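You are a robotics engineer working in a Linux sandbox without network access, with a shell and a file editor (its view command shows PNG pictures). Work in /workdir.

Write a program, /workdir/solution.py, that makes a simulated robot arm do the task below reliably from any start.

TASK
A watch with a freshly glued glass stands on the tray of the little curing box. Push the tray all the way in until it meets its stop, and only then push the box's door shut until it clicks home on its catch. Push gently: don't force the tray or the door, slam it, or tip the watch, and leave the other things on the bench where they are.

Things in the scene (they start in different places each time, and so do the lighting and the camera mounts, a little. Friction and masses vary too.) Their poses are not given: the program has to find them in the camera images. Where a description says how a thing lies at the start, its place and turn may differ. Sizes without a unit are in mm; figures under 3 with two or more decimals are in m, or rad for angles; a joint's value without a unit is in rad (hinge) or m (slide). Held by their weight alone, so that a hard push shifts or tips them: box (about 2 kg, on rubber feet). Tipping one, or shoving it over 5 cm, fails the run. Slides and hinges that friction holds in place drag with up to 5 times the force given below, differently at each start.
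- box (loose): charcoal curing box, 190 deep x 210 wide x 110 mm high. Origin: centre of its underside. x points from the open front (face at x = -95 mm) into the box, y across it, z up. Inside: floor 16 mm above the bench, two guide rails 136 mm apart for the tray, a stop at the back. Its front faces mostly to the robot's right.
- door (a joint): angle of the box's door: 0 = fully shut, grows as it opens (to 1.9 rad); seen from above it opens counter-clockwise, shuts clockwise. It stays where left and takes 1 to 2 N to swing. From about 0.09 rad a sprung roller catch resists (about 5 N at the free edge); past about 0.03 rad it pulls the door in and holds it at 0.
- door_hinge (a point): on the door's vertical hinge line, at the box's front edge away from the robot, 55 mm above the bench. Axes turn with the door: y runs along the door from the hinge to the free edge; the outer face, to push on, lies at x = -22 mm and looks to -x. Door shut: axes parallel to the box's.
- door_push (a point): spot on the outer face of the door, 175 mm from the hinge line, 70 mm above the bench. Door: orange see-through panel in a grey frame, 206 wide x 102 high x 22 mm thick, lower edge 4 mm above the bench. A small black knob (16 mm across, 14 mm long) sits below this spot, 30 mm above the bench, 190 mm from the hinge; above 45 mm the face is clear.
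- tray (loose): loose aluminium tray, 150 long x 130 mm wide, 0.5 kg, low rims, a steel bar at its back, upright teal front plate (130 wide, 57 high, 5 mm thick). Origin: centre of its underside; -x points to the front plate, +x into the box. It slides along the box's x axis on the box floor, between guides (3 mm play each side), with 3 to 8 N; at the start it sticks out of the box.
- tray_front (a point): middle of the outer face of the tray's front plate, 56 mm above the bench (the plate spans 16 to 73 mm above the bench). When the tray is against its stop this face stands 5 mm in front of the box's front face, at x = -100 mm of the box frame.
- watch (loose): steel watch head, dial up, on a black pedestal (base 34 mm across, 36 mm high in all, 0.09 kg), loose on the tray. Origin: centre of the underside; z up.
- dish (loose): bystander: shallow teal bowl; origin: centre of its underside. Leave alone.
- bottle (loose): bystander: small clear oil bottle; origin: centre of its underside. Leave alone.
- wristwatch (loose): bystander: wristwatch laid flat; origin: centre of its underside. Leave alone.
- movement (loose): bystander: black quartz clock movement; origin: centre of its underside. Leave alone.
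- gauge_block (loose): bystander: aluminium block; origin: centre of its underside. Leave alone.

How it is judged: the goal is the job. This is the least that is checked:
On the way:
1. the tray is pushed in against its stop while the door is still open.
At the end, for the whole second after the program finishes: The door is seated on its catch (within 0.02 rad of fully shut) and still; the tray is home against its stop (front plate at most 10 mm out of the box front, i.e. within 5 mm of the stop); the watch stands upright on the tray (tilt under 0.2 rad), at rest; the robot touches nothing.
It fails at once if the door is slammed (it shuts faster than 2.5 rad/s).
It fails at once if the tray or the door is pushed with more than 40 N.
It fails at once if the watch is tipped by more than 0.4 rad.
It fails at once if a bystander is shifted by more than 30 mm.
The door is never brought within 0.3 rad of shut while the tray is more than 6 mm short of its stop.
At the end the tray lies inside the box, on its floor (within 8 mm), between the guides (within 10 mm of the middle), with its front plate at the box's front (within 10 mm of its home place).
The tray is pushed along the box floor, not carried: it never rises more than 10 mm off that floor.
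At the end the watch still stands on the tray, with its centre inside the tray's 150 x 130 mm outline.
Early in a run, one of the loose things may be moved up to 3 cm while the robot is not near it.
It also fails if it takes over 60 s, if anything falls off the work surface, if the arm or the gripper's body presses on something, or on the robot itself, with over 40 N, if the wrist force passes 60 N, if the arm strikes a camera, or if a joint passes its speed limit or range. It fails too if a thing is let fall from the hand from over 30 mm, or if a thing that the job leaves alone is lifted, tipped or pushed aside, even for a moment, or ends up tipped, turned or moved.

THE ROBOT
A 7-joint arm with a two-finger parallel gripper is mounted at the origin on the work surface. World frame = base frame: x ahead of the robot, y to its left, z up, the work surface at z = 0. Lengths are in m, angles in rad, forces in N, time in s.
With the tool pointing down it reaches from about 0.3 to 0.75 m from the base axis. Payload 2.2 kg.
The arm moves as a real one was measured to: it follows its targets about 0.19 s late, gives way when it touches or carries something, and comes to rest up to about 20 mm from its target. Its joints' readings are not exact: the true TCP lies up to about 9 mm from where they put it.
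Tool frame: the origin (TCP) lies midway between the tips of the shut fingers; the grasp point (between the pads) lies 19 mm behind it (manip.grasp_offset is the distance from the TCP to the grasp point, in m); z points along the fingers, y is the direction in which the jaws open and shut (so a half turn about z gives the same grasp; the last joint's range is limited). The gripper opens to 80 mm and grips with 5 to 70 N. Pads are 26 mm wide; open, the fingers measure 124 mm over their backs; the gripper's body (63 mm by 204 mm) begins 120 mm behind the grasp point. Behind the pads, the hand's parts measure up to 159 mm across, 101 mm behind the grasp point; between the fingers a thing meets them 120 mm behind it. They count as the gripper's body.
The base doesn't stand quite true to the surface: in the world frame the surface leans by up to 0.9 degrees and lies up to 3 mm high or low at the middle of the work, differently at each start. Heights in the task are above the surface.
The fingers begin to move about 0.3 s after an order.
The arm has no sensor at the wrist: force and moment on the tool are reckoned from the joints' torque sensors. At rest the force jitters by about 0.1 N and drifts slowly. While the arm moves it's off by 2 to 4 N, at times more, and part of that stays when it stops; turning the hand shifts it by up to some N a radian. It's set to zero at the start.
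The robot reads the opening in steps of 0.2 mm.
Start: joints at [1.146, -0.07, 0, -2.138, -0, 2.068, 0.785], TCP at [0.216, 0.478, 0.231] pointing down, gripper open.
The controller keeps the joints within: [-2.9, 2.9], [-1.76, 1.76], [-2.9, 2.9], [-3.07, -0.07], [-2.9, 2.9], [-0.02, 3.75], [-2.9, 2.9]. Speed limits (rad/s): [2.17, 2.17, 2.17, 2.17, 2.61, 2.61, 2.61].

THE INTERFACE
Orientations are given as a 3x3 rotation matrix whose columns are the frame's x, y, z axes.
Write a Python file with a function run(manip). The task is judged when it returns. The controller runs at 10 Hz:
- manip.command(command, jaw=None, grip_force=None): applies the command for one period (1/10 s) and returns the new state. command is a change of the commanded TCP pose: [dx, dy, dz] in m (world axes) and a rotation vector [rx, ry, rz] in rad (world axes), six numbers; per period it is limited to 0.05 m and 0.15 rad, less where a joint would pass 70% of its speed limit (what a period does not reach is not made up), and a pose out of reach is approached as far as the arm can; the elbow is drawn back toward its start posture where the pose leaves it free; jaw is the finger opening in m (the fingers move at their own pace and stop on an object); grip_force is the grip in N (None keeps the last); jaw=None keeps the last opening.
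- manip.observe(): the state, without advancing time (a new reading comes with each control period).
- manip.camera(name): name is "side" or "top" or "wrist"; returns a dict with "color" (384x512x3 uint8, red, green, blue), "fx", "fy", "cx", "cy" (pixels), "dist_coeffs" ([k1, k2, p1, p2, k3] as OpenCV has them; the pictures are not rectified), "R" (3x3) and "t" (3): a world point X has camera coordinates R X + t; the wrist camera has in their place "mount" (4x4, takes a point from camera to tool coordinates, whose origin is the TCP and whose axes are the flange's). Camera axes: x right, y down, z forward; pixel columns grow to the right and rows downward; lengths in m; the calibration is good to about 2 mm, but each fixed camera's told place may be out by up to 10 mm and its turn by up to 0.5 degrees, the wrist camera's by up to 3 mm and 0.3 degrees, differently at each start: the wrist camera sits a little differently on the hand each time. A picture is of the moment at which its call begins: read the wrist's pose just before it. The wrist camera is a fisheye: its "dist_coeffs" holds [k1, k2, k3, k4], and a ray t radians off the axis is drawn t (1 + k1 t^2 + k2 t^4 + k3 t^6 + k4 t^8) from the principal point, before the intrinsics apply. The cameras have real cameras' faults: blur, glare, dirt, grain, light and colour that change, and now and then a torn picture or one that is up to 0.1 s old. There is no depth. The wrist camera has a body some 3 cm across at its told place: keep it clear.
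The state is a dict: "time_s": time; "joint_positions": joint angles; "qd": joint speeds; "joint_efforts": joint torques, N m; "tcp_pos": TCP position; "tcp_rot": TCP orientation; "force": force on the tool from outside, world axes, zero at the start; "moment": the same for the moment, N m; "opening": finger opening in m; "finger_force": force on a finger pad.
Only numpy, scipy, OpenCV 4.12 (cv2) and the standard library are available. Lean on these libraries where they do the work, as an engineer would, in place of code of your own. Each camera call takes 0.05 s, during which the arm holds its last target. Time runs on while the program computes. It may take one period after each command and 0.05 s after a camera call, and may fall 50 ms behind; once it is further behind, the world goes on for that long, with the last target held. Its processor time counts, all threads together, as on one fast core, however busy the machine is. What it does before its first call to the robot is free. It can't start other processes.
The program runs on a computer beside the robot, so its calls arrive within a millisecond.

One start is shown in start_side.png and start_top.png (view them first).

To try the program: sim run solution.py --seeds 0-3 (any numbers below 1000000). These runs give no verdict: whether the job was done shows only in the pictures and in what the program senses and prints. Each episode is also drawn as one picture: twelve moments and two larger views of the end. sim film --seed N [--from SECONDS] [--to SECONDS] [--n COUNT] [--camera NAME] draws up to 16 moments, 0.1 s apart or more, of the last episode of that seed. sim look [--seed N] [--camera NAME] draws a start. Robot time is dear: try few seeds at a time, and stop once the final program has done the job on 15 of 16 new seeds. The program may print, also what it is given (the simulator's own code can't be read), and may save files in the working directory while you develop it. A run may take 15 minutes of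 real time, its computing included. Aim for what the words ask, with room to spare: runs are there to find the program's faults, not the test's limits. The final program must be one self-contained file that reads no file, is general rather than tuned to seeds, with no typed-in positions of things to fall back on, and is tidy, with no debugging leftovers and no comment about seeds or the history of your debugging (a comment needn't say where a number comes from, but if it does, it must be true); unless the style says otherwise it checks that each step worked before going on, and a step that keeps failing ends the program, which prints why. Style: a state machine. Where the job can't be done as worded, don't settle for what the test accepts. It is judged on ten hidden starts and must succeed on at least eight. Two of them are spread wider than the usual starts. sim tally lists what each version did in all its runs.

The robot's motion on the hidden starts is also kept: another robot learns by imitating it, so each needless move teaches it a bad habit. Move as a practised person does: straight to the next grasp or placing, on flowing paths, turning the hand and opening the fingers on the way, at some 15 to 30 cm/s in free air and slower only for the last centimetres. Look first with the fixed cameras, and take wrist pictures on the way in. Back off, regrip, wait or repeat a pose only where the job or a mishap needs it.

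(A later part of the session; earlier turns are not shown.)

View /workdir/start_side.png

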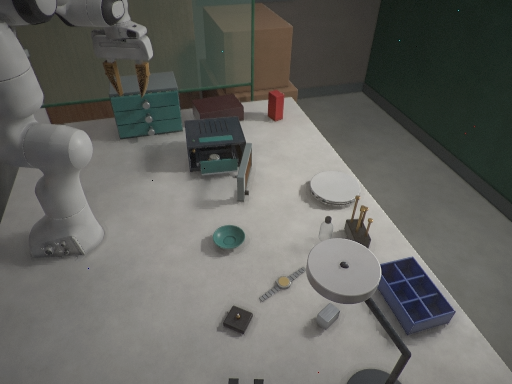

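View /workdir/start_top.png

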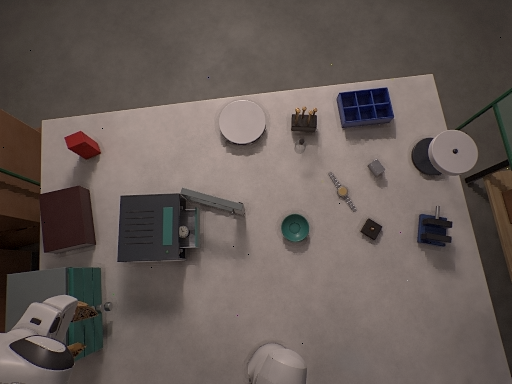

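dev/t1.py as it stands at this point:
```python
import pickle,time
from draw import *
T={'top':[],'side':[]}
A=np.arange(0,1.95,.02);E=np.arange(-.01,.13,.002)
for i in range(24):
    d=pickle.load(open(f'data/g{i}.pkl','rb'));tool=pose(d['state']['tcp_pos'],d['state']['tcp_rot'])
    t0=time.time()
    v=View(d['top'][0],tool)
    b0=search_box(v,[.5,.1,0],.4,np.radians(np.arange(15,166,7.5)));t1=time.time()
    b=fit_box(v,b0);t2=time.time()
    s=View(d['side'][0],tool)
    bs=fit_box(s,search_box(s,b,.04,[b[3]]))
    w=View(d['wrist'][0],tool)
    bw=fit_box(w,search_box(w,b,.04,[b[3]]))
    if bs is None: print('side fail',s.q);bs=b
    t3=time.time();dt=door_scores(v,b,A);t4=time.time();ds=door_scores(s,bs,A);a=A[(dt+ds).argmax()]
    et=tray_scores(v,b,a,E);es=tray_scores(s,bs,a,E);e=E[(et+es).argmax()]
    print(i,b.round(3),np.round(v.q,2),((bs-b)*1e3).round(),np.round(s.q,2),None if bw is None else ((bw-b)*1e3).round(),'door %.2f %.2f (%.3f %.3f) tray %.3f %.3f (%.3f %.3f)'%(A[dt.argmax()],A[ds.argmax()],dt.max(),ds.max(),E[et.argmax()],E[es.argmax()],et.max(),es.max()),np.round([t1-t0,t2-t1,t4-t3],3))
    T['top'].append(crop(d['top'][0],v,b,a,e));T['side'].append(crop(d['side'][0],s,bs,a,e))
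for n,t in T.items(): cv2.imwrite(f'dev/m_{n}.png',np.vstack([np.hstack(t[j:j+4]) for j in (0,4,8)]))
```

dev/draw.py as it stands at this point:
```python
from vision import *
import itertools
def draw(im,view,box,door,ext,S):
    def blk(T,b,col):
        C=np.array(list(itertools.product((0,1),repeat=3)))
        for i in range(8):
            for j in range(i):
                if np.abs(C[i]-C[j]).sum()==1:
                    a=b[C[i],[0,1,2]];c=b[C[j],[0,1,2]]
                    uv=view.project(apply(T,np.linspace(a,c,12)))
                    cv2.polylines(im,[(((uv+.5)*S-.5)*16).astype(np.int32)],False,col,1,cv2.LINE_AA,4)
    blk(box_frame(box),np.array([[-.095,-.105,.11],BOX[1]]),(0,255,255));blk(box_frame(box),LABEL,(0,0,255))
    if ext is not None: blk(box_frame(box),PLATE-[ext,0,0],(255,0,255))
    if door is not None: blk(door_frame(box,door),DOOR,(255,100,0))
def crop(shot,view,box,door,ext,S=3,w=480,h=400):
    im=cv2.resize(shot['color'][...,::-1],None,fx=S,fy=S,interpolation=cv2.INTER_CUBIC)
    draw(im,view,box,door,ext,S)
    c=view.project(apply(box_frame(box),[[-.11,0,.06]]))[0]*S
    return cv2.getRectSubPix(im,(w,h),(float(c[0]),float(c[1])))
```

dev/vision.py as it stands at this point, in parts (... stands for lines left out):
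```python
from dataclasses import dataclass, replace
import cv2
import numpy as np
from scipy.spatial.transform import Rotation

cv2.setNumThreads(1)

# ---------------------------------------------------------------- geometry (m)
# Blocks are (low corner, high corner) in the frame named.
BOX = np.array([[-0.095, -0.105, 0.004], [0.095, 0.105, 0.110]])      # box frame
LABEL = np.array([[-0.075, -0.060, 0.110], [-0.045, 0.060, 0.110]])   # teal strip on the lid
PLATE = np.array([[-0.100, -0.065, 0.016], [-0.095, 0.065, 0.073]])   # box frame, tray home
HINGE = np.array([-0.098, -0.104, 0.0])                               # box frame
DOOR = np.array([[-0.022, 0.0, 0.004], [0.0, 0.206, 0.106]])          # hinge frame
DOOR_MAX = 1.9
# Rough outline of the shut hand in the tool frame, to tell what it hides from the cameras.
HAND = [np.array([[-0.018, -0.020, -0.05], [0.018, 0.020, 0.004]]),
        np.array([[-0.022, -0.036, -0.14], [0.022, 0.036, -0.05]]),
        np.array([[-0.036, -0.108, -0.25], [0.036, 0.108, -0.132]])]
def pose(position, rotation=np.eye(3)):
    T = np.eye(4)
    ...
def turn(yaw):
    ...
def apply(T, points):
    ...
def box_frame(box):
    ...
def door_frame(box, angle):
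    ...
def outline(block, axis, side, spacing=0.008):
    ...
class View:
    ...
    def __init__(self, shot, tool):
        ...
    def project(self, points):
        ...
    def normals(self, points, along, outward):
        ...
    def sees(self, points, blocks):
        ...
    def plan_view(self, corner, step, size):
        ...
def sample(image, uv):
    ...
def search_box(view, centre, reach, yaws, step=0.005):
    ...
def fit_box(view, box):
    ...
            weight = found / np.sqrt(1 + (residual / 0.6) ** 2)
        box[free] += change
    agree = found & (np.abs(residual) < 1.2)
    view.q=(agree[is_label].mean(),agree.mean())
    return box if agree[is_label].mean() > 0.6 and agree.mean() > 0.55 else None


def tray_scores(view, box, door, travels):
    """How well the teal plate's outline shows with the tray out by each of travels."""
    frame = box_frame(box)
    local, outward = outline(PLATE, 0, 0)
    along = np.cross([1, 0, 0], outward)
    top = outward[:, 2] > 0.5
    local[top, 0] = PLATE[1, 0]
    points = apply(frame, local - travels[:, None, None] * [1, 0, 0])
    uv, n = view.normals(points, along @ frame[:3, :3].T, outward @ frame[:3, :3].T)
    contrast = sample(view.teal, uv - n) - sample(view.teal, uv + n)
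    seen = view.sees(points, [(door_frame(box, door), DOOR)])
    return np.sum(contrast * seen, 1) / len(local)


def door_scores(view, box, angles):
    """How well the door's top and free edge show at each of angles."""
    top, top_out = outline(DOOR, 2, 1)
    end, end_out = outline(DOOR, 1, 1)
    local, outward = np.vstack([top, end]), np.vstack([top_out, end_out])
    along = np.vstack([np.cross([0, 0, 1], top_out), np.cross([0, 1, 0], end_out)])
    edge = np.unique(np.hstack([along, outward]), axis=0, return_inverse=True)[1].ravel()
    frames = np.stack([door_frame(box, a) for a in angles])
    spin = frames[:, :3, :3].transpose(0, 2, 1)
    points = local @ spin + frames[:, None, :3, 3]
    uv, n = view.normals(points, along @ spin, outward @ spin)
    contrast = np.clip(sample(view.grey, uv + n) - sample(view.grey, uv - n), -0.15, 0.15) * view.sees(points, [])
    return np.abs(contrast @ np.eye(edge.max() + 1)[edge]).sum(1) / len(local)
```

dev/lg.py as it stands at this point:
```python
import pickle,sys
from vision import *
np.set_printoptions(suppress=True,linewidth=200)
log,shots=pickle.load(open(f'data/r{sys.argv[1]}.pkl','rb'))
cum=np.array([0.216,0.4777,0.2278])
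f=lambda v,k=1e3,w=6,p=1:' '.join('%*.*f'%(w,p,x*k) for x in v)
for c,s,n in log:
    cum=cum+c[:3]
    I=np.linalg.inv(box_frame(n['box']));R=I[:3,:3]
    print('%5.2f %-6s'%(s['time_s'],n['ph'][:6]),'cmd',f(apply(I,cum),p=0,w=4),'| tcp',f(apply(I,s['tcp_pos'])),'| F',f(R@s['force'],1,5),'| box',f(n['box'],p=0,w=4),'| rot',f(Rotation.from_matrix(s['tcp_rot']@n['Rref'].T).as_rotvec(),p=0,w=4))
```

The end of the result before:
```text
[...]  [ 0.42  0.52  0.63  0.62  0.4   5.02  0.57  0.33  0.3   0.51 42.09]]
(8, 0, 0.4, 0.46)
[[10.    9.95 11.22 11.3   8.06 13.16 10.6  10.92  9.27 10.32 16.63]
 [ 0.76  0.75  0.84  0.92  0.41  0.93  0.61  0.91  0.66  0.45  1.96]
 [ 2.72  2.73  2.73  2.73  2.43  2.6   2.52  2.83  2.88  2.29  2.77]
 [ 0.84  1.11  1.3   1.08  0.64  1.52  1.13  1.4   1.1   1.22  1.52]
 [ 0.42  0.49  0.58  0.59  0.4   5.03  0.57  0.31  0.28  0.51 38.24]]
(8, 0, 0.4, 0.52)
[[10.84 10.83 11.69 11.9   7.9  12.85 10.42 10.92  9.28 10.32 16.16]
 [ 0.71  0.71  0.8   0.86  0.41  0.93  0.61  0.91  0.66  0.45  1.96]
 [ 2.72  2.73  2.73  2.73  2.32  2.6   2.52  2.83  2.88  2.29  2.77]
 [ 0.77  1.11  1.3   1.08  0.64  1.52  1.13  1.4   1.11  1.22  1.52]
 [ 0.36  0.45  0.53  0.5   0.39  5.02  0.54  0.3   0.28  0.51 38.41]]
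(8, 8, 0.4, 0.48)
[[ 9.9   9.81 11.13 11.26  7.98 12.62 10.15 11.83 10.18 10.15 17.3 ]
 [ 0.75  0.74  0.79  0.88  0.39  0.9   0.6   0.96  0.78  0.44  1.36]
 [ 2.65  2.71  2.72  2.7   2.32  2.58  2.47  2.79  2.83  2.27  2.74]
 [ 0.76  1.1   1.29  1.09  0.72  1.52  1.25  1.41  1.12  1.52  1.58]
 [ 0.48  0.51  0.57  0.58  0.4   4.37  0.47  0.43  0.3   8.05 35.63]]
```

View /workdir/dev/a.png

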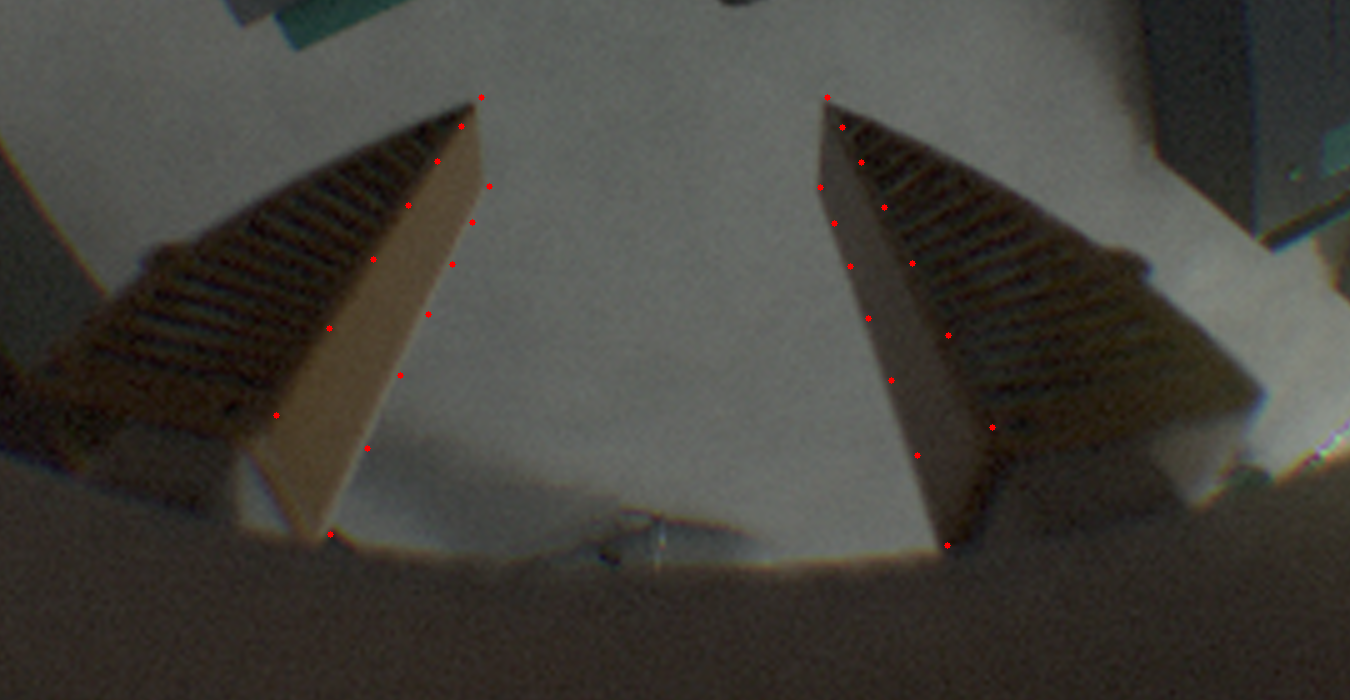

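```bash
cd /workdir; python3 - <<'E'
s=open('dev/vision.py').read()
a=s.index('def tray_scores');b=s.index('def door_scores')
s=s[:a]+'''def tray_scores(view, box, door, travels):
    """How well the outline of the teal plate shows with the tray out by each of travels."""
    faces = [(axis, side) for axis in (0, 2) for side in (0, 1)]
    local, outward = map(np.vstack, zip(*[outline(PLATE, *face) for face in faces]))
    facing = np.vstack([np.tile(np.eye(3)[axis] * (2 * side - 1), (len(outline(PLATE, axis, side)[0]), 1))
                        for axis, side in faces])
    frame = box_frame(box)
    local = local - travels[:, None, None] * [1, 0, 0]
    to_eye = apply(np.linalg.inv(frame), view.eye) - local
    on_outline = (np.sum(to_eye * facing, -1) > 0) != (np.sum(to_eye * outward, -1) > 0)
    points = apply(frame, local)
    uv, n = view.normals(points, np.cross(facing, outward) @ frame[:3, :3].T, (facing + outward) @ frame[:3, :3].T)
    contrast = sample(view.teal, uv - n) - sample(view.teal, uv + n)
    seen = view.sees(points, [(door_frame(box, door), DOOR), (frame, LID)])
    return np.sum(contrast * (seen & on_outline), 1) / on_outline.sum(1)


'''+s[b:]
s=s.replace("LABEL = np","LID = np.array([[-0.094, -0.105, 0.104], [0.095, 0.105, 0.110]])\nLABEL = np",1)
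open('dev/vision.py','w').write(s)
E
cat > dev/ctl.py <<'E'


# ---------------------------------------------------------------- what is known of the scene
TRAVELS = np.arange(-0.010, 0.120, 0.002)


def peak(values, scores):
    """Where scores is highest, refined between the samples, and how high."""
    i = int(np.argmax(scores))
    if not 0 < i < len(scores) - 1:
        return values[i], scores[i]
    a, b, c = scores[i - 1:i + 2]
    return values[i] + (values[1] - values[0]) * (a - c) / (2 * (a - 2 * b + c) - 1e-12), b


class Scene:
    """Box pose, tray travel and door angle: first from the fixed cameras, then from the wrist."""

    def __init__(self, arm):
        self.arm = arm
        self.box = self.tray = self.door = None
        self.boxes, self.trays, self.doors = [], [], []

    def view(self, name):
        tool = self.arm.tool()
        return View(self.arm.manip.camera(name), tool)

    def survey(self):
        """Search the bench with the fixed cameras; True if box, door and tray were all found."""
        found = []
        for name in ("top", "side"):
            view = self.view(name)
            if found:
                guess = search_box(view, found[0][1], 0.05, found[0][1][3:])
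            else:
                guess = search_box(view, [0.5, 0.1, 0.0], 0.45, np.radians(np.arange(15, 166, 7.5)))
            box = fit_box(view, guess)
            if box is not None:
                found.append((view, box))
        if not found:
            return False
        angles = np.arange(0.6, DOOR_MAX + 0.05, 0.025)
        self.box = found[0][1]
        self.door, door_score = peak(angles, sum(door_scores(v, b, angles) for v, b in found) / len(found))
        self.tray, tray_score = peak(TRAVELS, sum(tray_scores(v, b, self.door, TRAVELS) for v, b in found) / len(found))
        self.boxes, self.trays, self.doors = [], [self.tray], [self.door]
        print('survey',len(found),self.box.round(3),'door %.3f %.3f tray %.4f %.3f'%(self.door,door_score,self.tray,tray_score)) #DBG
        return door_score > 0.04 and tray_score > 0.015

    def track(self, tray=False, angles=None):
        """Take a wrist picture and update the box and, if asked, the tray and the door.

        Medians of three pictures throw out the torn and the late ones."""
        view = self.view("wrist")
        box = fit_box(view, search_box(view, self.box, 0.05, self.box[3] + np.array([-0.12, 0, 0.12])))
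        if box is None:
            return
        self.boxes.append(box)
        if len(self.boxes) >= 3:
            self.box = self.box + 0.6 * (np.median(self.boxes[-3:], axis=0) - self.box)
        if tray:
            travel, score = peak(TRAVELS, tray_scores(view, box, self.door, TRAVELS))
            if score > 0.02:
                self.trays.append(travel)
                self.tray = np.median(self.trays[-3:])
        if angles is not None:
            angle, score = peak(angles, door_scores(view, box, angles))
            if score > 0.04:
                self.doors.append(angle)
                self.door = np.median(self.doors[-3:])

    def at_box(self, *point):
        return apply(box_frame(self.box), point)

    def at_door(self, angle, *point):
        return apply(door_frame(self.box, angle), point)


# ---------------------------------------------------------------- motion
PERIOD = 0.1
LAG = 0.19
CRUISE, SPEED_UP, SLOW_DOWN = 0.26, 0.6, 0.4     # m/s and m/s^2 in free air
PITCH = np.radians(9)                            # the fingertips lead, so the hand clears the lid
WRIST_BACK = 0.31                                # from the TCP back to the arm's wrist
WRIST_REACH = (0.40, 0.70)                       # wrist's distance from the base that suits the elbow
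BUMP_FORCE = 10.0


def attitude(yaw, position):
    """Fingers down and facing the box, leaning where the arm would be cramped or stretched."""
    hand = Rotation.from_matrix(turn(yaw) @ np.diag([1.0, -1.0, -1.0])) * Rotation.from_rotvec([0, PITCH, 0])
    x, y, _ = position - hand.apply([0, 0, WRIST_BACK])
    radius = np.hypot(x, y)
    lean = np.clip((np.clip(radius, *WRIST_REACH) - radius) / WRIST_BACK, -0.3, 0.3)
    return Rotation.from_rotvec(lean / radius * np.array([-y, x, 0])) * hand


def finger_lead(hand, direction, depth):
    """How far the last depth of the shut, wedge-shaped fingers stands out from the TCP along direction."""
    corners = [[0.013 * i, (0.002 + 0.35 * s) * j, -s] for s in (0, depth) for i in (-1, 1) for j in (-1, 1)]
    return np.max(np.array(corners) @ hand.T @ direction)


class Arm:
    """Follows absolute targets, and trims out the steady error of the soft arm."""

    def __init__(self, manip):
        self.manip = manip
        self.state = manip.observe()
        self.sent = self.position.copy()
        self.hand = Rotation.from_matrix(self.state["tcp_rot"])
        self.trim = np.zeros(3)
        self.let_go()

    @property
    def position(self):
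        return self.state["tcp_pos"]

    @property
    def force(self):
        return self.state["force"]

    def tool(self):
        state = self.manip.observe()
        return pose(state["tcp_pos"], state["tcp_rot"])

    def let_go(self):
        """Start the next move from where the hand is, not from a target that lies inside something."""
        self.target = self.position.copy()
        self.speed = 0.0
        self.trail = [[self.state["time_s"], *self.target]]

    def interval(self):
        """Time that the next command has to cover: a period, and a picture if one was taken."""
        return min(self.manip.observe()["time_s"] - self.state["time_s"], 0.06) + PERIOD

    def send(self, target, hand, trim_axes=np.eye(3)):
        move = target + self.trim - self.sent
        spin = (hand * self.hand.inv()).as_rotvec()
        move *= min(1, 0.049 / (np.linalg.norm(move) + 1e-12))
        spin *= min(1, 0.14 / (np.linalg.norm(spin) + 1e-12))
        self.state = self.manip.command(np.r_[move, spin], jaw=0.0, grip_force=20.0)
        self.sent, self.hand, self.target = self.sent + move, Rotation.from_rotvec(spin) * self.hand, target
        self.trail = self.trail[-5:] + [[self.state["time_s"], *target]]
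        times, *axes = np.transpose(self.trail)
        due = np.array([np.interp(times[-1] - LAG, times, axis) for axis in axes])
        self.trim += 0.15 * trim_axes @ (due - self.position)


# ---------------------------------------------------------------- the job
TRAY_HEIGHT = 0.045                    # of the fingertips while they push
DOOR_HEIGHT, DOOR_RADIUS = 0.072, 0.172
TOUCH_SPEED, PUSH_SPEED, SEAT_SPEED, SWING_SPEED = 0.045, 0.06, 0.02, 0.14
FORCE_LIMIT = 20.0
TRAY_HOME, DOOR_SHUT = 0.004, 0.015    # largest readings that count as home
ATTEMPTS = 3
TIME_LIMIT = 55.0


class State(Enum):
    LOOK = auto()
    REACH_TRAY = auto()
    PUSH_TRAY = auto()
    REACH_DOOR = auto()
    SWING_DOOR = auto()
    LATCH_DOOR = auto()
    WITHDRAW = auto()
    DONE = auto()


class GiveUp(Exception):
    pass


class Job:
    """Each state is a method of the same name that does one step, checks it and returns the next state."""

    def __init__(self, manip):
        self.arm = Arm(manip)
        self.scene = Scene(self.arm)
        self.failures = Counter()

    def run(self):
        state = State.LOOK
        while state is not State.DONE:
            self.state = state
            NOTE['ph']=state.name; NOTE['job']=None; print('%.2f'%self.arm.state['time_s'],state.name) #DBG
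            state = getattr(self, state.name.lower())()

    def retry(self, state, why):
        self.failures[self.state] += 1
        if self.failures[self.state] >= ATTEMPTS:
            raise GiveUp(f"{self.state.name} failed {ATTEMPTS} times: {why}")
        print(f"{self.state.name}: {why}; going to {state.name}")
        return state

    def step(self, target, hand=None, trim_axes=np.eye(3)):
        if self.arm.state["time_s"] > TIME_LIMIT:
            raise GiveUp(f"out of time in {self.state.name}")
        hand = attitude(self.scene.box[3], target) if hand is None else hand
        NOTE.update(ref=target,box=self.scene.box.copy(),door=self.scene.door,ext=self.scene.tray,Rref=hand.as_matrix()) #DBG
        self.arm.send(target, hand, trim_axes)

    def fly(self, controls, end_speed, watch):
        """Follow a Bezier curve whose control points move with the latest picture; False on a bump."""
        arm = self.arm
        start, first_hand = arm.target, arm.hand
        grid = np.linspace(0, 1, 80)
        u = 0.0
        while u < 1:
            watch()
            path = BPoly(np.array([start, *controls()])[:, None], [0, 1])
            arc = np.r_[0, np.cumsum(np.linalg.norm(np.diff(path(grid), axis=0), axis=1))]
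            done, dt = np.interp(u, grid, arc), arm.interval()
            left = max(arc[-1] - done - arm.speed * dt / 2, 0)
            arm.speed = min(CRUISE, arm.speed + SPEED_UP * dt, np.sqrt(end_speed ** 2 + 2 * SLOW_DOWN * left))
            done += arm.speed * dt
            u = np.interp(done, arc, grid)
            share = min(done / (0.8 * arc[-1]), 1)
            rest = (attitude(self.scene.box[3], path(u)) * first_hand.inv()).as_rotvec()
            hand = Rotation.from_rotvec(rest * share ** 2 * (3 - 2 * share)) * first_hand
            clear = np.linalg.norm(arm.position - start) > 0.015
            self.step(path(u), hand, np.eye(3) * clear)
            if clear and np.linalg.norm(arm.force) > BUMP_FORCE:
                arm.let_go()
                return False
        return True

    def press_home(self, face, height, margin, watch=lambda: False):
        """Push along the box's x axis until the face that ends up at x = face stops giving way.

        The box slides at little more than the pushing force, so the push ends on a stall within
        margin of home, or a few mm past home, rather than on a force. False if it jams short."""
        arm, scene = self.arm, self.scene
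        inward = turn(scene.box[3])[:, 0]
        trace = []
        while True:
            if watch():
                break
            lead = finger_lead(arm.state["tcp_rot"], inward, height)
            gap = (scene.at_box(face, 0, 0) - arm.position) @ inward - lead
            trace.append([arm.position @ inward, arm.target @ inward, -arm.force @ inward])
            moved, asked, harder = np.subtract(trace[-1], trace[max(-4, -len(trace))])
            stalled = len(trace) > 3 and moved < 0.3 * asked and harder > 1.0
            if gap < -0.007 or (stalled and gap < margin):
                break
            if np.linalg.norm(arm.force) > FORCE_LIMIT or trace[-1][1] - trace[-1][0] > 0.06:
                arm.let_go()
                return gap < margin
            dt = arm.interval()
            arm.speed = min(arm.speed + 0.05 * dt, np.interp(gap, [0.012, 0.03], [SEAT_SPEED, PUSH_SPEED]))
            self.step(arm.target + inward * arm.speed * dt, trim_axes=np.zeros((3, 3)))
        print('   end gap %.1f F %.1f'%(gap*1e3,trace[-1][2])) #DBG
        arm.let_go()
        return True

    # ------------------------------------------------------------ states
    def look(self):
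        if self.scene.survey():
            return State.REACH_TRAY
        return self.retry(State.LOOK, "the box, its tray or its door was not found")

    def reach_tray(self):
        arm, scene = self.arm, self.scene
        start = arm.target
        side = apply(np.linalg.inv(box_frame(scene.box)), start)[1]

        def controls():
            plate = PLATE[0, 0] - scene.tray
            # Keep away from a door that is only part open.
            y = np.clip(HINGE[1] + (HINGE[0] - plate + 0.06) / np.tan(scene.door) + 0.06, 0, 0.04)
            return [np.r_[start[:2], max(start[2], 0.23)],
                    scene.at_box(plate - 0.030, y + 0.4 * side, 0.22),
                    scene.at_box(plate - 0.055, y + 0.1 * side, 0.09),
                    scene.at_box(plate - 0.055, y, TRAY_HEIGHT),
                    scene.at_box(plate - 0.028, y, TRAY_HEIGHT)]

        scene.boxes = []
        if not self.fly(controls, TOUCH_SPEED, lambda: scene.track(tray=True, angles=scene.door + NEAR_ANGLES)):
            return self.retry(State.REACH_TRAY, "the hand bumped into something")
        if len(scene.boxes) < 3:
            return self.retry(State.REACH_TRAY, "the wrist camera did not find the box")
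        print('   n',len(scene.boxes),scene.box.round(3),'tray',np.round(np.array(scene.trays)*1e3).astype(int),'door',np.round(scene.doors,2)) #DBG
        return State.PUSH_TRAY

    def push_tray(self):
        if self.press_home(PLATE[0, 0], PLATE[1, 2] - TRAY_HEIGHT, 0.007):
            return State.REACH_DOOR
        return self.retry(State.REACH_TRAY, "the tray jammed short of its stop")

    def reach_door(self):
        arm, scene = self.arm, self.scene
        x, y, z = apply(np.linalg.inv(box_frame(scene.box)), arm.target)

        def controls():
            face = DOOR[0, 0]
            return [scene.at_box(x - 0.05, y, z + 0.01),
                    scene.at_box(x - 0.04, y + 0.02, 0.22),
                    scene.at_door(scene.door, face - 0.05, DOOR_RADIUS - 0.01, 0.21),
                    scene.at_door(scene.door, face - 0.08, DOOR_RADIUS, 0.12),
                    scene.at_door(scene.door, face - 0.06, DOOR_RADIUS, DOOR_HEIGHT),
                    scene.at_door(scene.door, face - 0.03, DOOR_RADIUS, DOOR_HEIGHT)]

        scene.trays = []
        if not self.fly(controls, TOUCH_SPEED, lambda: scene.track(tray=True, angles=scene.door + NEAR_ANGLES)):
            return self.retry(State.REACH_DOOR, "the hand bumped into something")
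        print('   tray',np.round(np.array(scene.trays)*1e3,1),'door',np.round(scene.doors[-12:],2)) #DBG
        if not scene.trays:
            return self.retry(State.REACH_TRAY, "the tray could not be seen")
        scene.tray = np.median(scene.trays)
        if scene.tray > TRAY_HOME:
            return self.retry(State.REACH_TRAY, f"the tray is still {scene.tray * 1000:.0f} mm out")
        return State.SWING_DOOR

    def swing_door(self):
        arm, scene = self.arm, self.scene
        offset = DOOR[0, 0] - 0.03
        angle = scene.door
        while True:
            scene.track()
            frame = door_frame(scene.box, angle)
            x, y, _ = apply(np.linalg.inv(door_frame(scene.box, 0)), arm.position)
            reached = np.arctan2(-x, y) - np.arctan2(0.035, DOOR_RADIUS)
            if reached < 0.2:
                return State.LATCH_DOOR
            dt = arm.interval()
            limit = min(np.interp(scene.door - reached, [0, 0.2], [TOUCH_SPEED, SWING_SPEED]),
                        np.interp(reached, [0.2, 0.5], [TOUCH_SPEED, SWING_SPEED]))
            arm.speed = limit
            angle -= arm.speed * dt / DOOR_RADIUS
            normal = turn(scene.box[3] + reached)[:, 0]
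            self.step(scene.at_door(angle, offset, DOOR_RADIUS, DOOR_HEIGHT), trim_axes=0.5 * (np.eye(3) - np.outer(normal, normal)))
            if np.linalg.norm(arm.force) > FORCE_LIMIT:
                arm.let_go()
                return self.retry(State.WITHDRAW, "the door would not swing")

    def latch_door(self):
        scene = self.scene
        scene.doors = []

        def seen_shut():
            scene.track(angles=SHUT_ANGLES)
            return False

        ok = self.press_home(HINGE[0] + DOOR[0, 0], DOOR[1, 2] - DOOR_HEIGHT, 0.004, seen_shut)
        print('   door',np.round(scene.doors,3)) #DBG
        return State.WITHDRAW if ok else self.retry(State.WITHDRAW, "the door jammed short of its catch")

    def withdraw(self):
        arm, scene = self.arm, self.scene
        x, y, z = apply(np.linalg.inv(box_frame(scene.box)), arm.target)
        scene.doors = []
        self.fly(lambda: [scene.at_box(x - 0.03, y, z), scene.at_box(x - 0.05, y, z + 0.03)], 0.02,
                 lambda: scene.track(angles=SHUT_ANGLES))
        print('   door',np.round(scene.doors,3),scene.box.round(3)) #DBG
        return State.DONE


NEAR_ANGLES = np.arange(-0.12, 0.121, 0.015)
SHUT_ANGLES = np.arange(-0.03, 0.3, 0.006)


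def run(manip):
    try:
        Job(manip).run()
        print("Done: the tray is home and the door is on its catch.")
    except GiveUp as reason:
        print(f"Stopped: {reason}")
E
cat > dev/mk.sh <<'E'
cd /workdir
( echo "from collections import Counter
from enum import Enum, auto
from scipy.interpolate import BPoly
NOTE={}"; cat dev/vision.py dev/ctl.py dev/rec.py ) > dev/x.py
E
sh dev/mk.sh; OMP_NUM_THREADS=1 python3 dev/t1.py | cut -c1-3,60-200 | head -12; sim run dev/x.py --seeds 0-0
```

```text
0 [1.  0.8] [-2.  2. 10. 15.] door 1.54 1.56 (0.087 0.103) tray 0.028 0.028 (0.041 0.068) [0.032 0.003 0.018]
1 [1.   0.82] [15. -5.  6. 10.] door 1.32 1.32 (0.130 0.099) tray 0.050 0.044 (0.078 0.111) [0.03  0.003 0.015]
2 [1.   0.79] [-6.  1. 13.  5.] door 1.46 1.42 (0.093 0.081) tray 0.036 0.036 (0.064 0.052) [0.028 0.003 0.015]
3 [1.  0.7] [ 7. 15.  7. -9.] door 1.24 1.18 (0.097 0.120) tray 0.048 0.044 (0.064 0.068) [0.028 0.002 0.011]
4 [ 0.77] [12.  9.  7. 20.] door 1.46 1.46 (0.081 0.099) tray 0.050 0.050 (0.057 0.062) [0.027 0.002 0.011]
5 [ 0.75] [ 8. 11. 10. 11.] door 1.20 0.00 (0.099 0.098) tray 0.050 0.054 (0.058 0.071) [0.027 0.002 0.011]
6 [1.  0.7] [13.  7. 12.  3.] door 1.62 1.58 (0.103 0.102) tray 0.040 0.038 (0.062 0.056) [0.027 0.002 0.011]
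7 [ 0.92] [10.  9. 13.  4.] door 1.34 1.32 (0.106 0.090) tray 0.030 0.030 (0.070 0.059) [0.028 0.002 0.012]
8 [.] [1.   0.85] [ 2. 13. 10.  6.] door 1.56 1.54 (0.127 0.122) tray 0.050 0.046 (0.057 0.059) [0.029 0.002 0.011]
9 [1.   0.82] None door 1.50 1.48 (0.139 0.130) tray 0.026 0.022 (0.079 0.097) [0.028 0.002 0.011]
10 1.] [ 6.  7.  5. 17.] door 1.42 1.44 (0.101 0.102) tray 0.060 0.062 (0.067 0.067) [0.027 0.002 0.011]
11   0.88] [15. 11. 10. 13.] door 1.26 1.28 (0.083 0.095) tray 0.026 0.026 (0.048 0.053) [0.027 0.002 0.011]
seed 0: ran (12.4 s)
  peaks (forces smoothed over 0.04 s; joint_speed as a share of its limit): {'wrist_N': 7.75, 'joint_speed': 0.34}
  printed:
    0.00 LOOK
    survey 2 [0.527 0.3   0.    0.853] door 1.556 0.090 tray 0.0280 0.054
    0.00 REACH_TRAY
       n 14 [0.522 0.296 0.012 0.87 ] tray [28 29 29 29 29 29 28 28 28 28 28 29 29 28 28] door [1.56 1.5  1.51 1.49 1.51 1.52 1.51 1.51 1.51]
    2.20 PUSH_TRAY
       end gap -1.3 F 5.2
    3.80 REACH_DOOR
       tray [ 1.2  0.6 -0.3  0.3  0.  -0.1 -0.2 -0.6 -0.4] door [1.56 1.5  1.51 1.49 1.51 1.52 1.51 1.51 1.51 1.54 1.54 1.53]
    5.75 SWING_DOOR
    8.75 LATCH_DOOR
       end gap -8.6 F 4.6
       door [ 0.115  0.085  0.079  0.01   0.003  0.006  0.001  0.02  -0.006  0.004]
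    10.15 WITHDRAW
       door [ 0.004  0.002 -0.009  0.001  0.003] [0.522 0.298 0.013 0.87 ]
    Done: the tray is home and the door is on its catch.
    log 24956
seed 0 drawn, picture: /workdir/pics/film_26_0.png
1 run
```

View /workdir/pics/film_26_0.png

```bash
cd /workdir; sed -i 's/n\[.ph.\]\[:6\]/n["ph"][:7]/; s/%-6s/%-7s/' dev/lg.py; python3 dev/lg.py 24956
cat > dev/wv.py <<'E'
import pickle,sys
from draw import *
log,shots=pickle.load(open(f'data/r{sys.argv[1]}.pkl','rb'))
W=[x for x in shots if x[0]=='wrist' and 'box' in x[3]];t=[]
for tt in map(float,sys.argv[2:]):
    _,st,c,n=min(W,key=lambda w:abs(w[1]['time_s']-tt));v=View(c,pose(st['tcp_pos'],st['tcp_rot']))
    b=fit_box(v,search_box(v,n['box'],.04,[n['box'][3]]))
    im=cv2.resize(c['color'][...,::-1],None,fx=2,fy=2,interpolation=cv2.INTER_CUBIC)
    if b is not None and not int(__import__('os').environ.get('RAW',0)): draw(im,v,b,n['door'],n['ext'],2)
    im=im[60:640,200:840].copy();cv2.putText(im,'%.2f'%st['time_s'],(5,25),0,.8,(0,255,255),2);t.append(im)
cv2.imwrite('dev/a.png',np.vstack([np.hstack(t[:3]),np.hstack(t[3:])]))
E
RAW=1 python3 dev/wv.py 24956 2.1 4.9 5.6 7.5 9.3 10.8
```

View /workdir/dev/a.png

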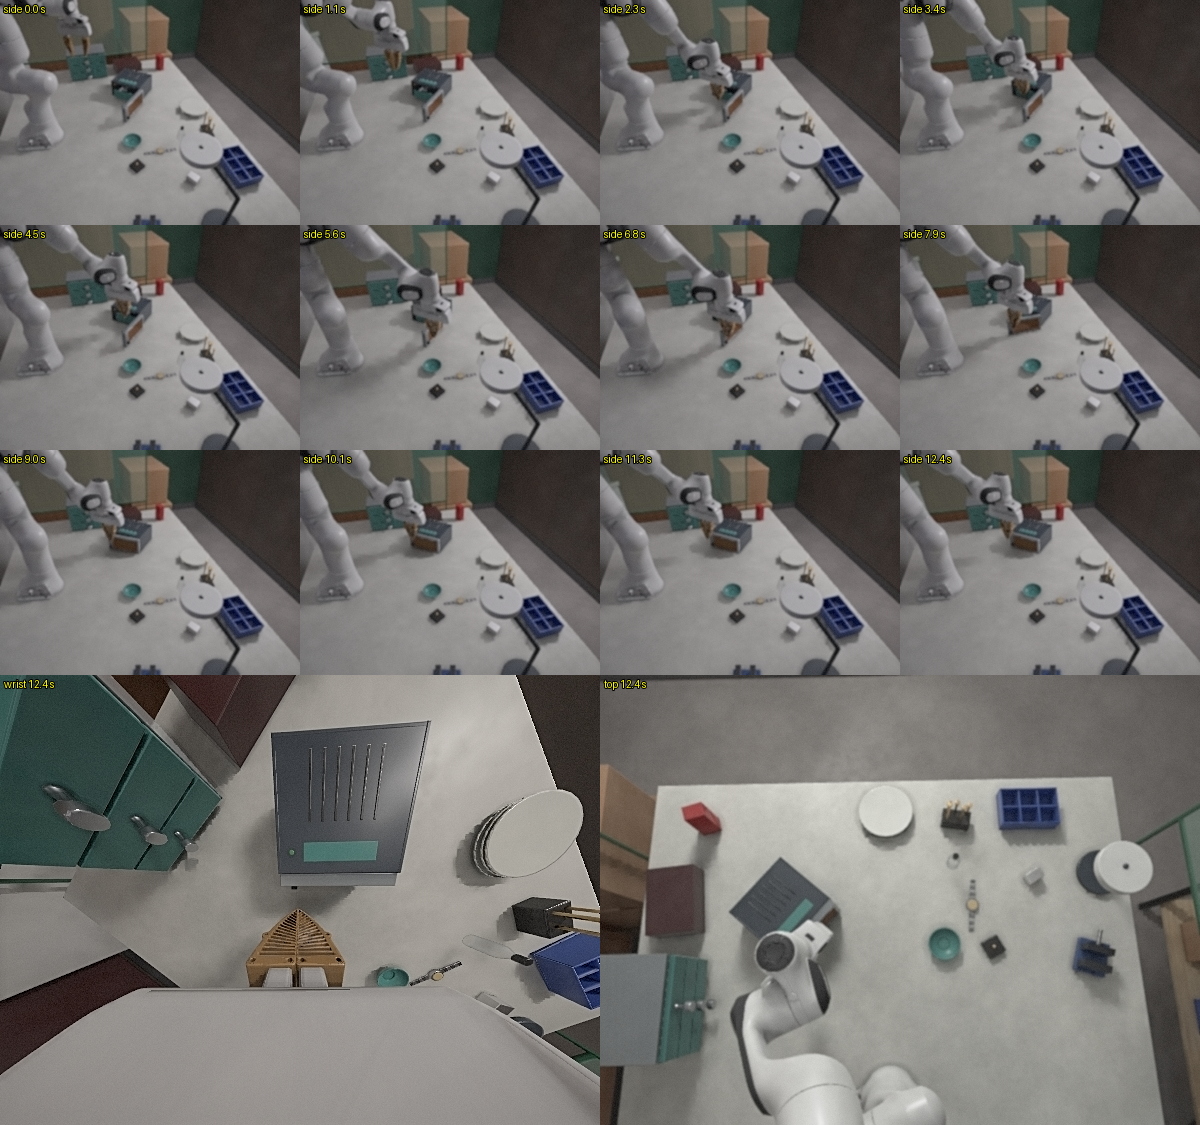

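```text
 0.25 REACH_T cmd  -77  337  227 | tcp  -71.0  351.2  227.8 | F  -0.2   0.2   0.1 | box  527  300    0  853 | rot   -1    1    2
 0.40 REACH_T cmd  -87  311  223 | tcp  -71.9  346.4  225.6 | F  -0.1   0.7   0.7 | box  527  300    0  853 | rot  -10    6    4
 0.55 REACH_T cmd  -99  275  211 | tcp  -74.5  327.7  214.2 | F  -0.1   1.6  -0.6 | box  526  302    6  862 | rot  -30   21   17
 0.70 REACH_T cmd -112  240  200 | tcp  -82.3  295.2  206.4 | F   0.1   1.3  -0.9 | box  526  302    8  865 | rot  -42   33   30
 0.85 REACH_T cmd -126  203  188 | tcp  -94.4  256.1  199.1 | F   0.5  -0.6   0.5 | box  526  302    9  867 | rot  -45   37   39
 1.00 REACH_T cmd -140  168  174 | tcp -109.6  217.4  189.2 | F   0.6  -0.1  -0.5 | box  525  302   10  867 | rot  -31   25   43
 1.15 REACH_T cmd -153  134  157 | tcp -126.7  181.3  176.2 | F  -0.1  -0.7  -0.5 | box  525  302   11  867 | rot  -24   17   41
 1.30 REACH_T cmd -164  101  137 | tcp -141.9  147.5  160.4 | F  -0.6   0.0   0.8 | box  524  301   12  868 | rot  -23   14   33
 1.45 REACH_T cmd -172   70  115 | tcp -154.6  115.4  142.8 | F   0.4  -0.8  -0.4 | box  524  300   12  868 | rot  -23   19   16
 1.60 REACH_T cmd -178   39   91 | tcp -165.9   84.7  125.6 | F   0.9  -0.2  -0.6 | box  524  300   13  869 | rot  -17   28   -5
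 1.75 REACH_T cmd -179   17   68 | tcp -174.3   53.5  105.4 | F   0.7  -1.2  -1.3 | box  523  299   12  867 | rot  -14   33  -10
 1.90 REACH_T cmd -175    2   51 | tcp -178.4   29.0   83.2 | F  -0.1  -1.7  -0.5 | box  523  298   12  866 | rot   -9   39  -12
 2.05 REACH_T cmd -165   -4   43 | tcp -177.0   12.8   63.7 | F   0.5  -1.2  -0.9 | box  523  297   12  868 | rot    5   18  -15
 2.20 REACH_T cmd -159   -5   41 | tcp -175.5    4.5   48.8 | F   0.5   0.2  -0.8 | box  522  296   12  870 | rot    5   11  -18
 2.30 PUSH_TR cmd -152   -5   41 | tcp -173.6    0.0   43.4 | F  -0.3   0.9  -0.4 | box  522  296   12  870 | rot    1   11  -17
 2.40 PUSH_TR cmd -147   -5   41 | tcp -168.4   -2.4   41.9 | F  -0.4  -0.1  -1.1 | box  522  296   12  870 | rot   -0   10  -17
 2.50 PUSH_TR cmd -141   -5   41 | tcp -160.7   -2.6   42.3 | F  -0.1  -1.0  -1.0 | box  522  296   12  870 | rot    1    6  -15
 2.60 PUSH_TR cmd -135   -5   41 | tcp -152.7   -1.6   43.0 | F   0.5  -1.0  -0.1 | box  522  296   12  870 | rot    2    2  -13
 2.70 PUSH_TR cmd -129   -5   41 | tcp -145.5   -0.6   43.3 | F   0.1  -0.6  -0.4 | box  522  296   12  870 | rot    2   -2  -10
 2.80 PUSH_TR cmd -123   -5   41 | tcp -139.1   -0.7   43.3 | F  -2.9  -0.7   1.5 | box  522  296   12  870 | rot    2   -5   -8
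 2.90 PUSH_TR cmd -118   -5   41 | tcp -134.7   -1.5   42.4 | F  -1.0  -1.0   0.4 | box  522  296   12  870 | rot   -0   -6   -7
 3.00 PUSH_TR cmd -113   -5   41 | tcp -129.9   -2.5   42.0 | F  -1.4  -0.8   0.9 | box  522  296   12  870 | rot   -1   -9   -6
 3.10 PUSH_TR cmd -110   -5   41 | tcp -125.0   -3.5   41.8 | F  -0.2  -1.2   0.3 | box  522  296   12  870 | rot   -2  -11   -5
 3.20 PUSH_TR cmd -108   -5   41 | tcp -120.5   -4.2   41.7 | F  -1.4  -1.2   0.6 | box  522  296   12  870 | rot   -3  -14   -2
 3.30 PUSH_TR cmd -106   -5   41 | tcp -117.1   -4.7   41.4 | F  -1.3  -0.7   0.9 | box  522  296   12  870 | rot   -3  -16   -0
 3.40 PUSH_TR cmd -104   -5   41 | tcp -114.7   -5.0   41.1 | F  -1.9  -0.2   1.2 | box  522  296   12  870 | rot   -4  -17    2
 3.50 PUSH_TR cmd -102   -5   41 | tcp -112.9   -5.1   40.8 | F  -1.9   0.6   1.4 | box  522  296   12  870 | rot   -4  -17    4
 3.60 PUSH_TR cmd -100   -5   41 | tcp -111.7   -4.9   40.5 | F  -3.7   0.7   1.7 | box  522  296   12  870 | rot   -5  -15    5
 3.70 PUSH_TR cmd  -98   -5   41 | tcp -111.6   -4.9   40.1 | F  -4.2   0.5   1.7 | box  522  296   12  870 | rot   -5  -12    5
 3.80 PUSH_TR cmd  -96   -5   41 | tcp -111.5   -4.9   39.9 | F  -5.2   0.3   2.1 | box  522  296   12  870 | rot   -5   -9    5
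 3.95 REACH_D cmd -124  -10   43 | tcp -111.0   -4.3   39.6 | F  -4.6   0.9   2.4 | box  522  296   12  872 | rot   -5   -4    5
 4.10 REACH_D cmd -139  -11   65 | tcp -115.2   -8.1   38.2 | F   0.8   0.4  -0.6 | box  522  296   12  872 | rot   -7   -1   -7
 4.25 REACH_D cmd -156  -21   98 | tcp -123.8  -15.2   44.2 | F   1.3  -1.4  -1.0 | box  522  296   12  873 | rot   -9   -3  -10
 4.40 REACH_D cmd -174  -40  127 | tcp -136.0  -22.9   68.9 | F   0.3   0.4  -1.4 | box  522  295   12  873 | rot   -9   -0    2
 4.55 REACH_D cmd -197  -65  151 | tcp -152.3  -38.3  104.9 | F   1.1   0.0   0.6 | box  522  295   12  873 | rot   -2   -2   -8
 4.70 REACH_D cmd -220  -94  162 | tcp -175.5  -59.1  135.4 | F   1.0   0.2   1.8 | box  522  295   12  873 | rot    5   -5  -20
 4.85 REACH_D cmd -243 -126  160 | tcp -202.3  -84.2  153.6 | F  -0.1  -0.7   0.9 | box  522  294   12  873 | rot   13  -10  -24
 5.00 REACH_D cmd -263 -154  142 | tcp -228.1 -112.6  158.4 | F  -0.4  -0.3   0.3 | box  522  294   12  873 | rot   18  -16  -25
 5.15 REACH_D cmd -277 -170  114 | tcp -255.1 -137.6  151.4 | F  -1.4  -0.6   1.5 | box  522  293   11  873 | rot   14  -11  -19
 5.30 REACH_D cmd -281 -169   88 | tcp -273.0 -154.9  132.0 | F   0.3  -1.3  -0.1 | box  521  292   11  872 | rot   17   -4  -16
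 5.45 REACH_D cmd -279 -159   75 | tcp -279.2 -163.4  106.6 | F  -0.7  -1.6   0.6 | box  521  291   10  872 | rot   13    2  -15
 5.60 REACH_D cmd -276 -157   71 | tcp -281.8 -160.9   83.5 | F   0.0   0.1  -0.5 | box  520  291    9  873 | rot    2   13  -15
 5.75 REACH_D cmd -275 -155   70 | tcp -280.1 -155.6   72.0 | F   0.4  -1.0  -0.2 | box  520  290    8  874 | rot   -3   19  -14
 5.90 SWING_D cmd -275 -148   70 | tcp -276.7 -152.3   69.6 | F   0.4  -0.7   0.2 | box  519  290    9  878 | rot   -3   18  -14
 6.05 SWING_D cmd -276 -141   70 | tcp -275.6 -149.6   68.3 | F   0.5  -0.6   0.1 | box  519  291    9  879 | rot   -4   18  -10
 6.20 SWING_D cmd -277 -134   71 | tcp -276.2 -144.8   65.4 | F   1.1  -1.3  -0.2 | box  519  291    9  881 | rot   -5   22   -5
 6.35 SWING_D cmd -278 -127   71 | tcp -276.8 -138.8   63.9 | F   1.3  -0.8  -0.2 | box  519  291    9  881 | rot   -4   23    0
 6.50 SWING_D cmd -279 -120   72 | tcp -276.8 -132.2   64.2 | F   0.3  -1.5   0.3 | box  519  291   10  882 | rot    0   21    6
 6.65 SWING_D cmd -279 -112   72 | tcp -276.7 -126.8   65.7 | F   0.4  -1.5   0.4 | box  519  291   10  881 | rot    3    3   11
 6.80 SWING_D cmd -279 -102   73 | tcp -276.3 -120.4   67.0 | F  -0.2  -0.5  -0.0 | box  519  291   10  881 | rot    5  -24   12
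 6.95 SWING_D cmd -278  -89   73 | tcp -275.8 -113.6   67.5 | F  -0.9  -1.3   1.1 | box  519  292    9  881 | rot    5  -49   11
 7.10 SWING_D cmd -276  -73   73 | tcp -275.1 -102.6   67.6 | F  -0.8  -1.4   0.7 | box  519  292    9  881 | rot    9  -59   11
 7.25 SWING_D cmd -272  -54   74 | tcp -273.1  -88.1   67.7 | F  -0.9  -3.2  -0.9 | box  519  293    9  880 | rot   16  -64   10
 7.40 SWING_D cmd -264  -33   74 | tcp -269.8  -70.3   67.8 | F  -1.7  -3.3   0.2 | box  519  293    9  880 | rot   25  -56    9
 7.55 SWING_D cmd -254  -14   74 | tcp -264.6  -51.5   68.2 | F  -0.4  -2.4  -0.2 | box  519  294    9  878 | rot   32  -39    8
 7.70 SWING_D cmd -242    5   75 | tcp -256.1  -32.2   68.3 | F  -1.2  -2.6  -0.5 | box  520  295    9  878 | rot   33  -18    7
 7.85 SWING_D cmd -228   21   75 | tcp -244.0  -12.6   68.5 | F  -0.9  -3.3   0.2 | box  520  295    9  877 | rot   30    3    7
 8.00 SWING_D cmd -212   36   75 | tcp -230.8    6.6   69.4 | F  -1.1  -2.4   0.5 | box  520  296   10  877 | rot   22   29    8
 8.15 SWING_D cmd -194   48   75 | tcp -217.8   24.6   70.6 | F  -1.2  -2.0   0.0 | box  520  296   10  876 | rot    6   58   11
 8.30 SWING_D cmd -174   59   75 | tcp -201.8   38.5   71.4 | F  -1.8  -1.6   0.5 | box  521  296   11  876 | rot  -11   73   13
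 8.45 SWING_D cmd -157   65   75 | tcp -184.8   49.7   72.3 | F  -1.1  -1.2   0.3 | box  521  297   11  877 | rot  -25   73   16
 8.60 SWING_D cmd -145   69   75 | tcp -169.1   58.2   73.7 | F  -1.5  -1.6  -1.0 | box  521  297   11  877 | rot  -30   59   19
 8.75 SWING_D cmd -138   71   75 | tcp -156.8   63.5   74.7 | F  -0.5  -0.7  -0.6 | box  522  297   12  876 | rot  -19   26   22
 8.95 LATCH_D cmd -131   71   74 | tcp -149.0   67.0   74.1 | F  -1.1  -0.4   0.4 | box  522  297   13  874 | rot  -11    8   23
 9.10 LATCH_D cmd -126   71   74 | tcp -145.4   67.9   73.9 | F  -2.0  -0.4  -0.1 | box  522  297   13  874 | rot   -8    5   20
 9.25 LATCH_D cmd -123   71   74 | tcp -140.8   68.7   73.8 | F  -1.7  -0.2   1.1 | box  522  297   13  873 | rot   -6    6   18
 9.40 LATCH_D cmd -120   71   74 | tcp -139.1   69.1   72.8 | F  -4.8  -2.0   2.4 | box  522  297   13  873 | rot   -6    8   17
 9.55 LATCH_D cmd -117   71   74 | tcp -138.8   69.0   72.2 | F  -6.5  -1.6   3.1 | box  522  297   13  873 | rot   -7   10   15
 9.70 LATCH_D cmd -114   71   74 | tcp -137.8   69.1   71.8 | F  -7.3  -1.5   3.0 | box  522  297   13  873 | rot   -6   10   14
 9.85 LATCH_D cmd -111   71   74 | tcp -134.9   69.6   71.8 | F  -5.1  -1.8   2.2 | box  522  297   13  873 | rot   -5   11   14
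10.00 LATCH_D cmd -108   71   74 | tcp -128.4   70.7   72.5 | F  -1.7  -1.0   0.3 | box  522  297   13  873 | rot   -2    9   14
10.15 LATCH_D cmd -105   71   74 | tcp -124.4   71.5   71.7 | F  -4.6  -1.3   3.0 | box  522  297   13  873 | rot   -1   11   13
10.35 WITHDRA cmd -145   70   77 | tcp -124.8   71.1   71.0 | F  -6.7  -0.5   3.9 | box  523  298   13  871 | rot   -2   12   13
10.50 WITHDRA cmd -168   70   90 | tcp -132.6   69.2   69.4 | F   1.2   0.3  -0.4 | box  523  298   13  870 | rot   27  -40    5
10.65 WITHDRA cmd -175   70   98 | tcp -150.6   69.7   73.9 | F   0.1  -1.4  -0.3 | box  523  298   13  870 | rot   26  -30   -6
10.80 WITHDRA cmd -180   70  104 | tcp -161.6   70.7   87.1 | F   0.5  -0.4   0.5 | box  523  298   13  870 | rot   24  -21   -8
10.95 WITHDRA cmd -181   70  106 | tcp -168.2   71.9   97.1 | F   0.7  -0.3  -0.6 | box  522  298   13  870 | rot   20  -10   -7
```

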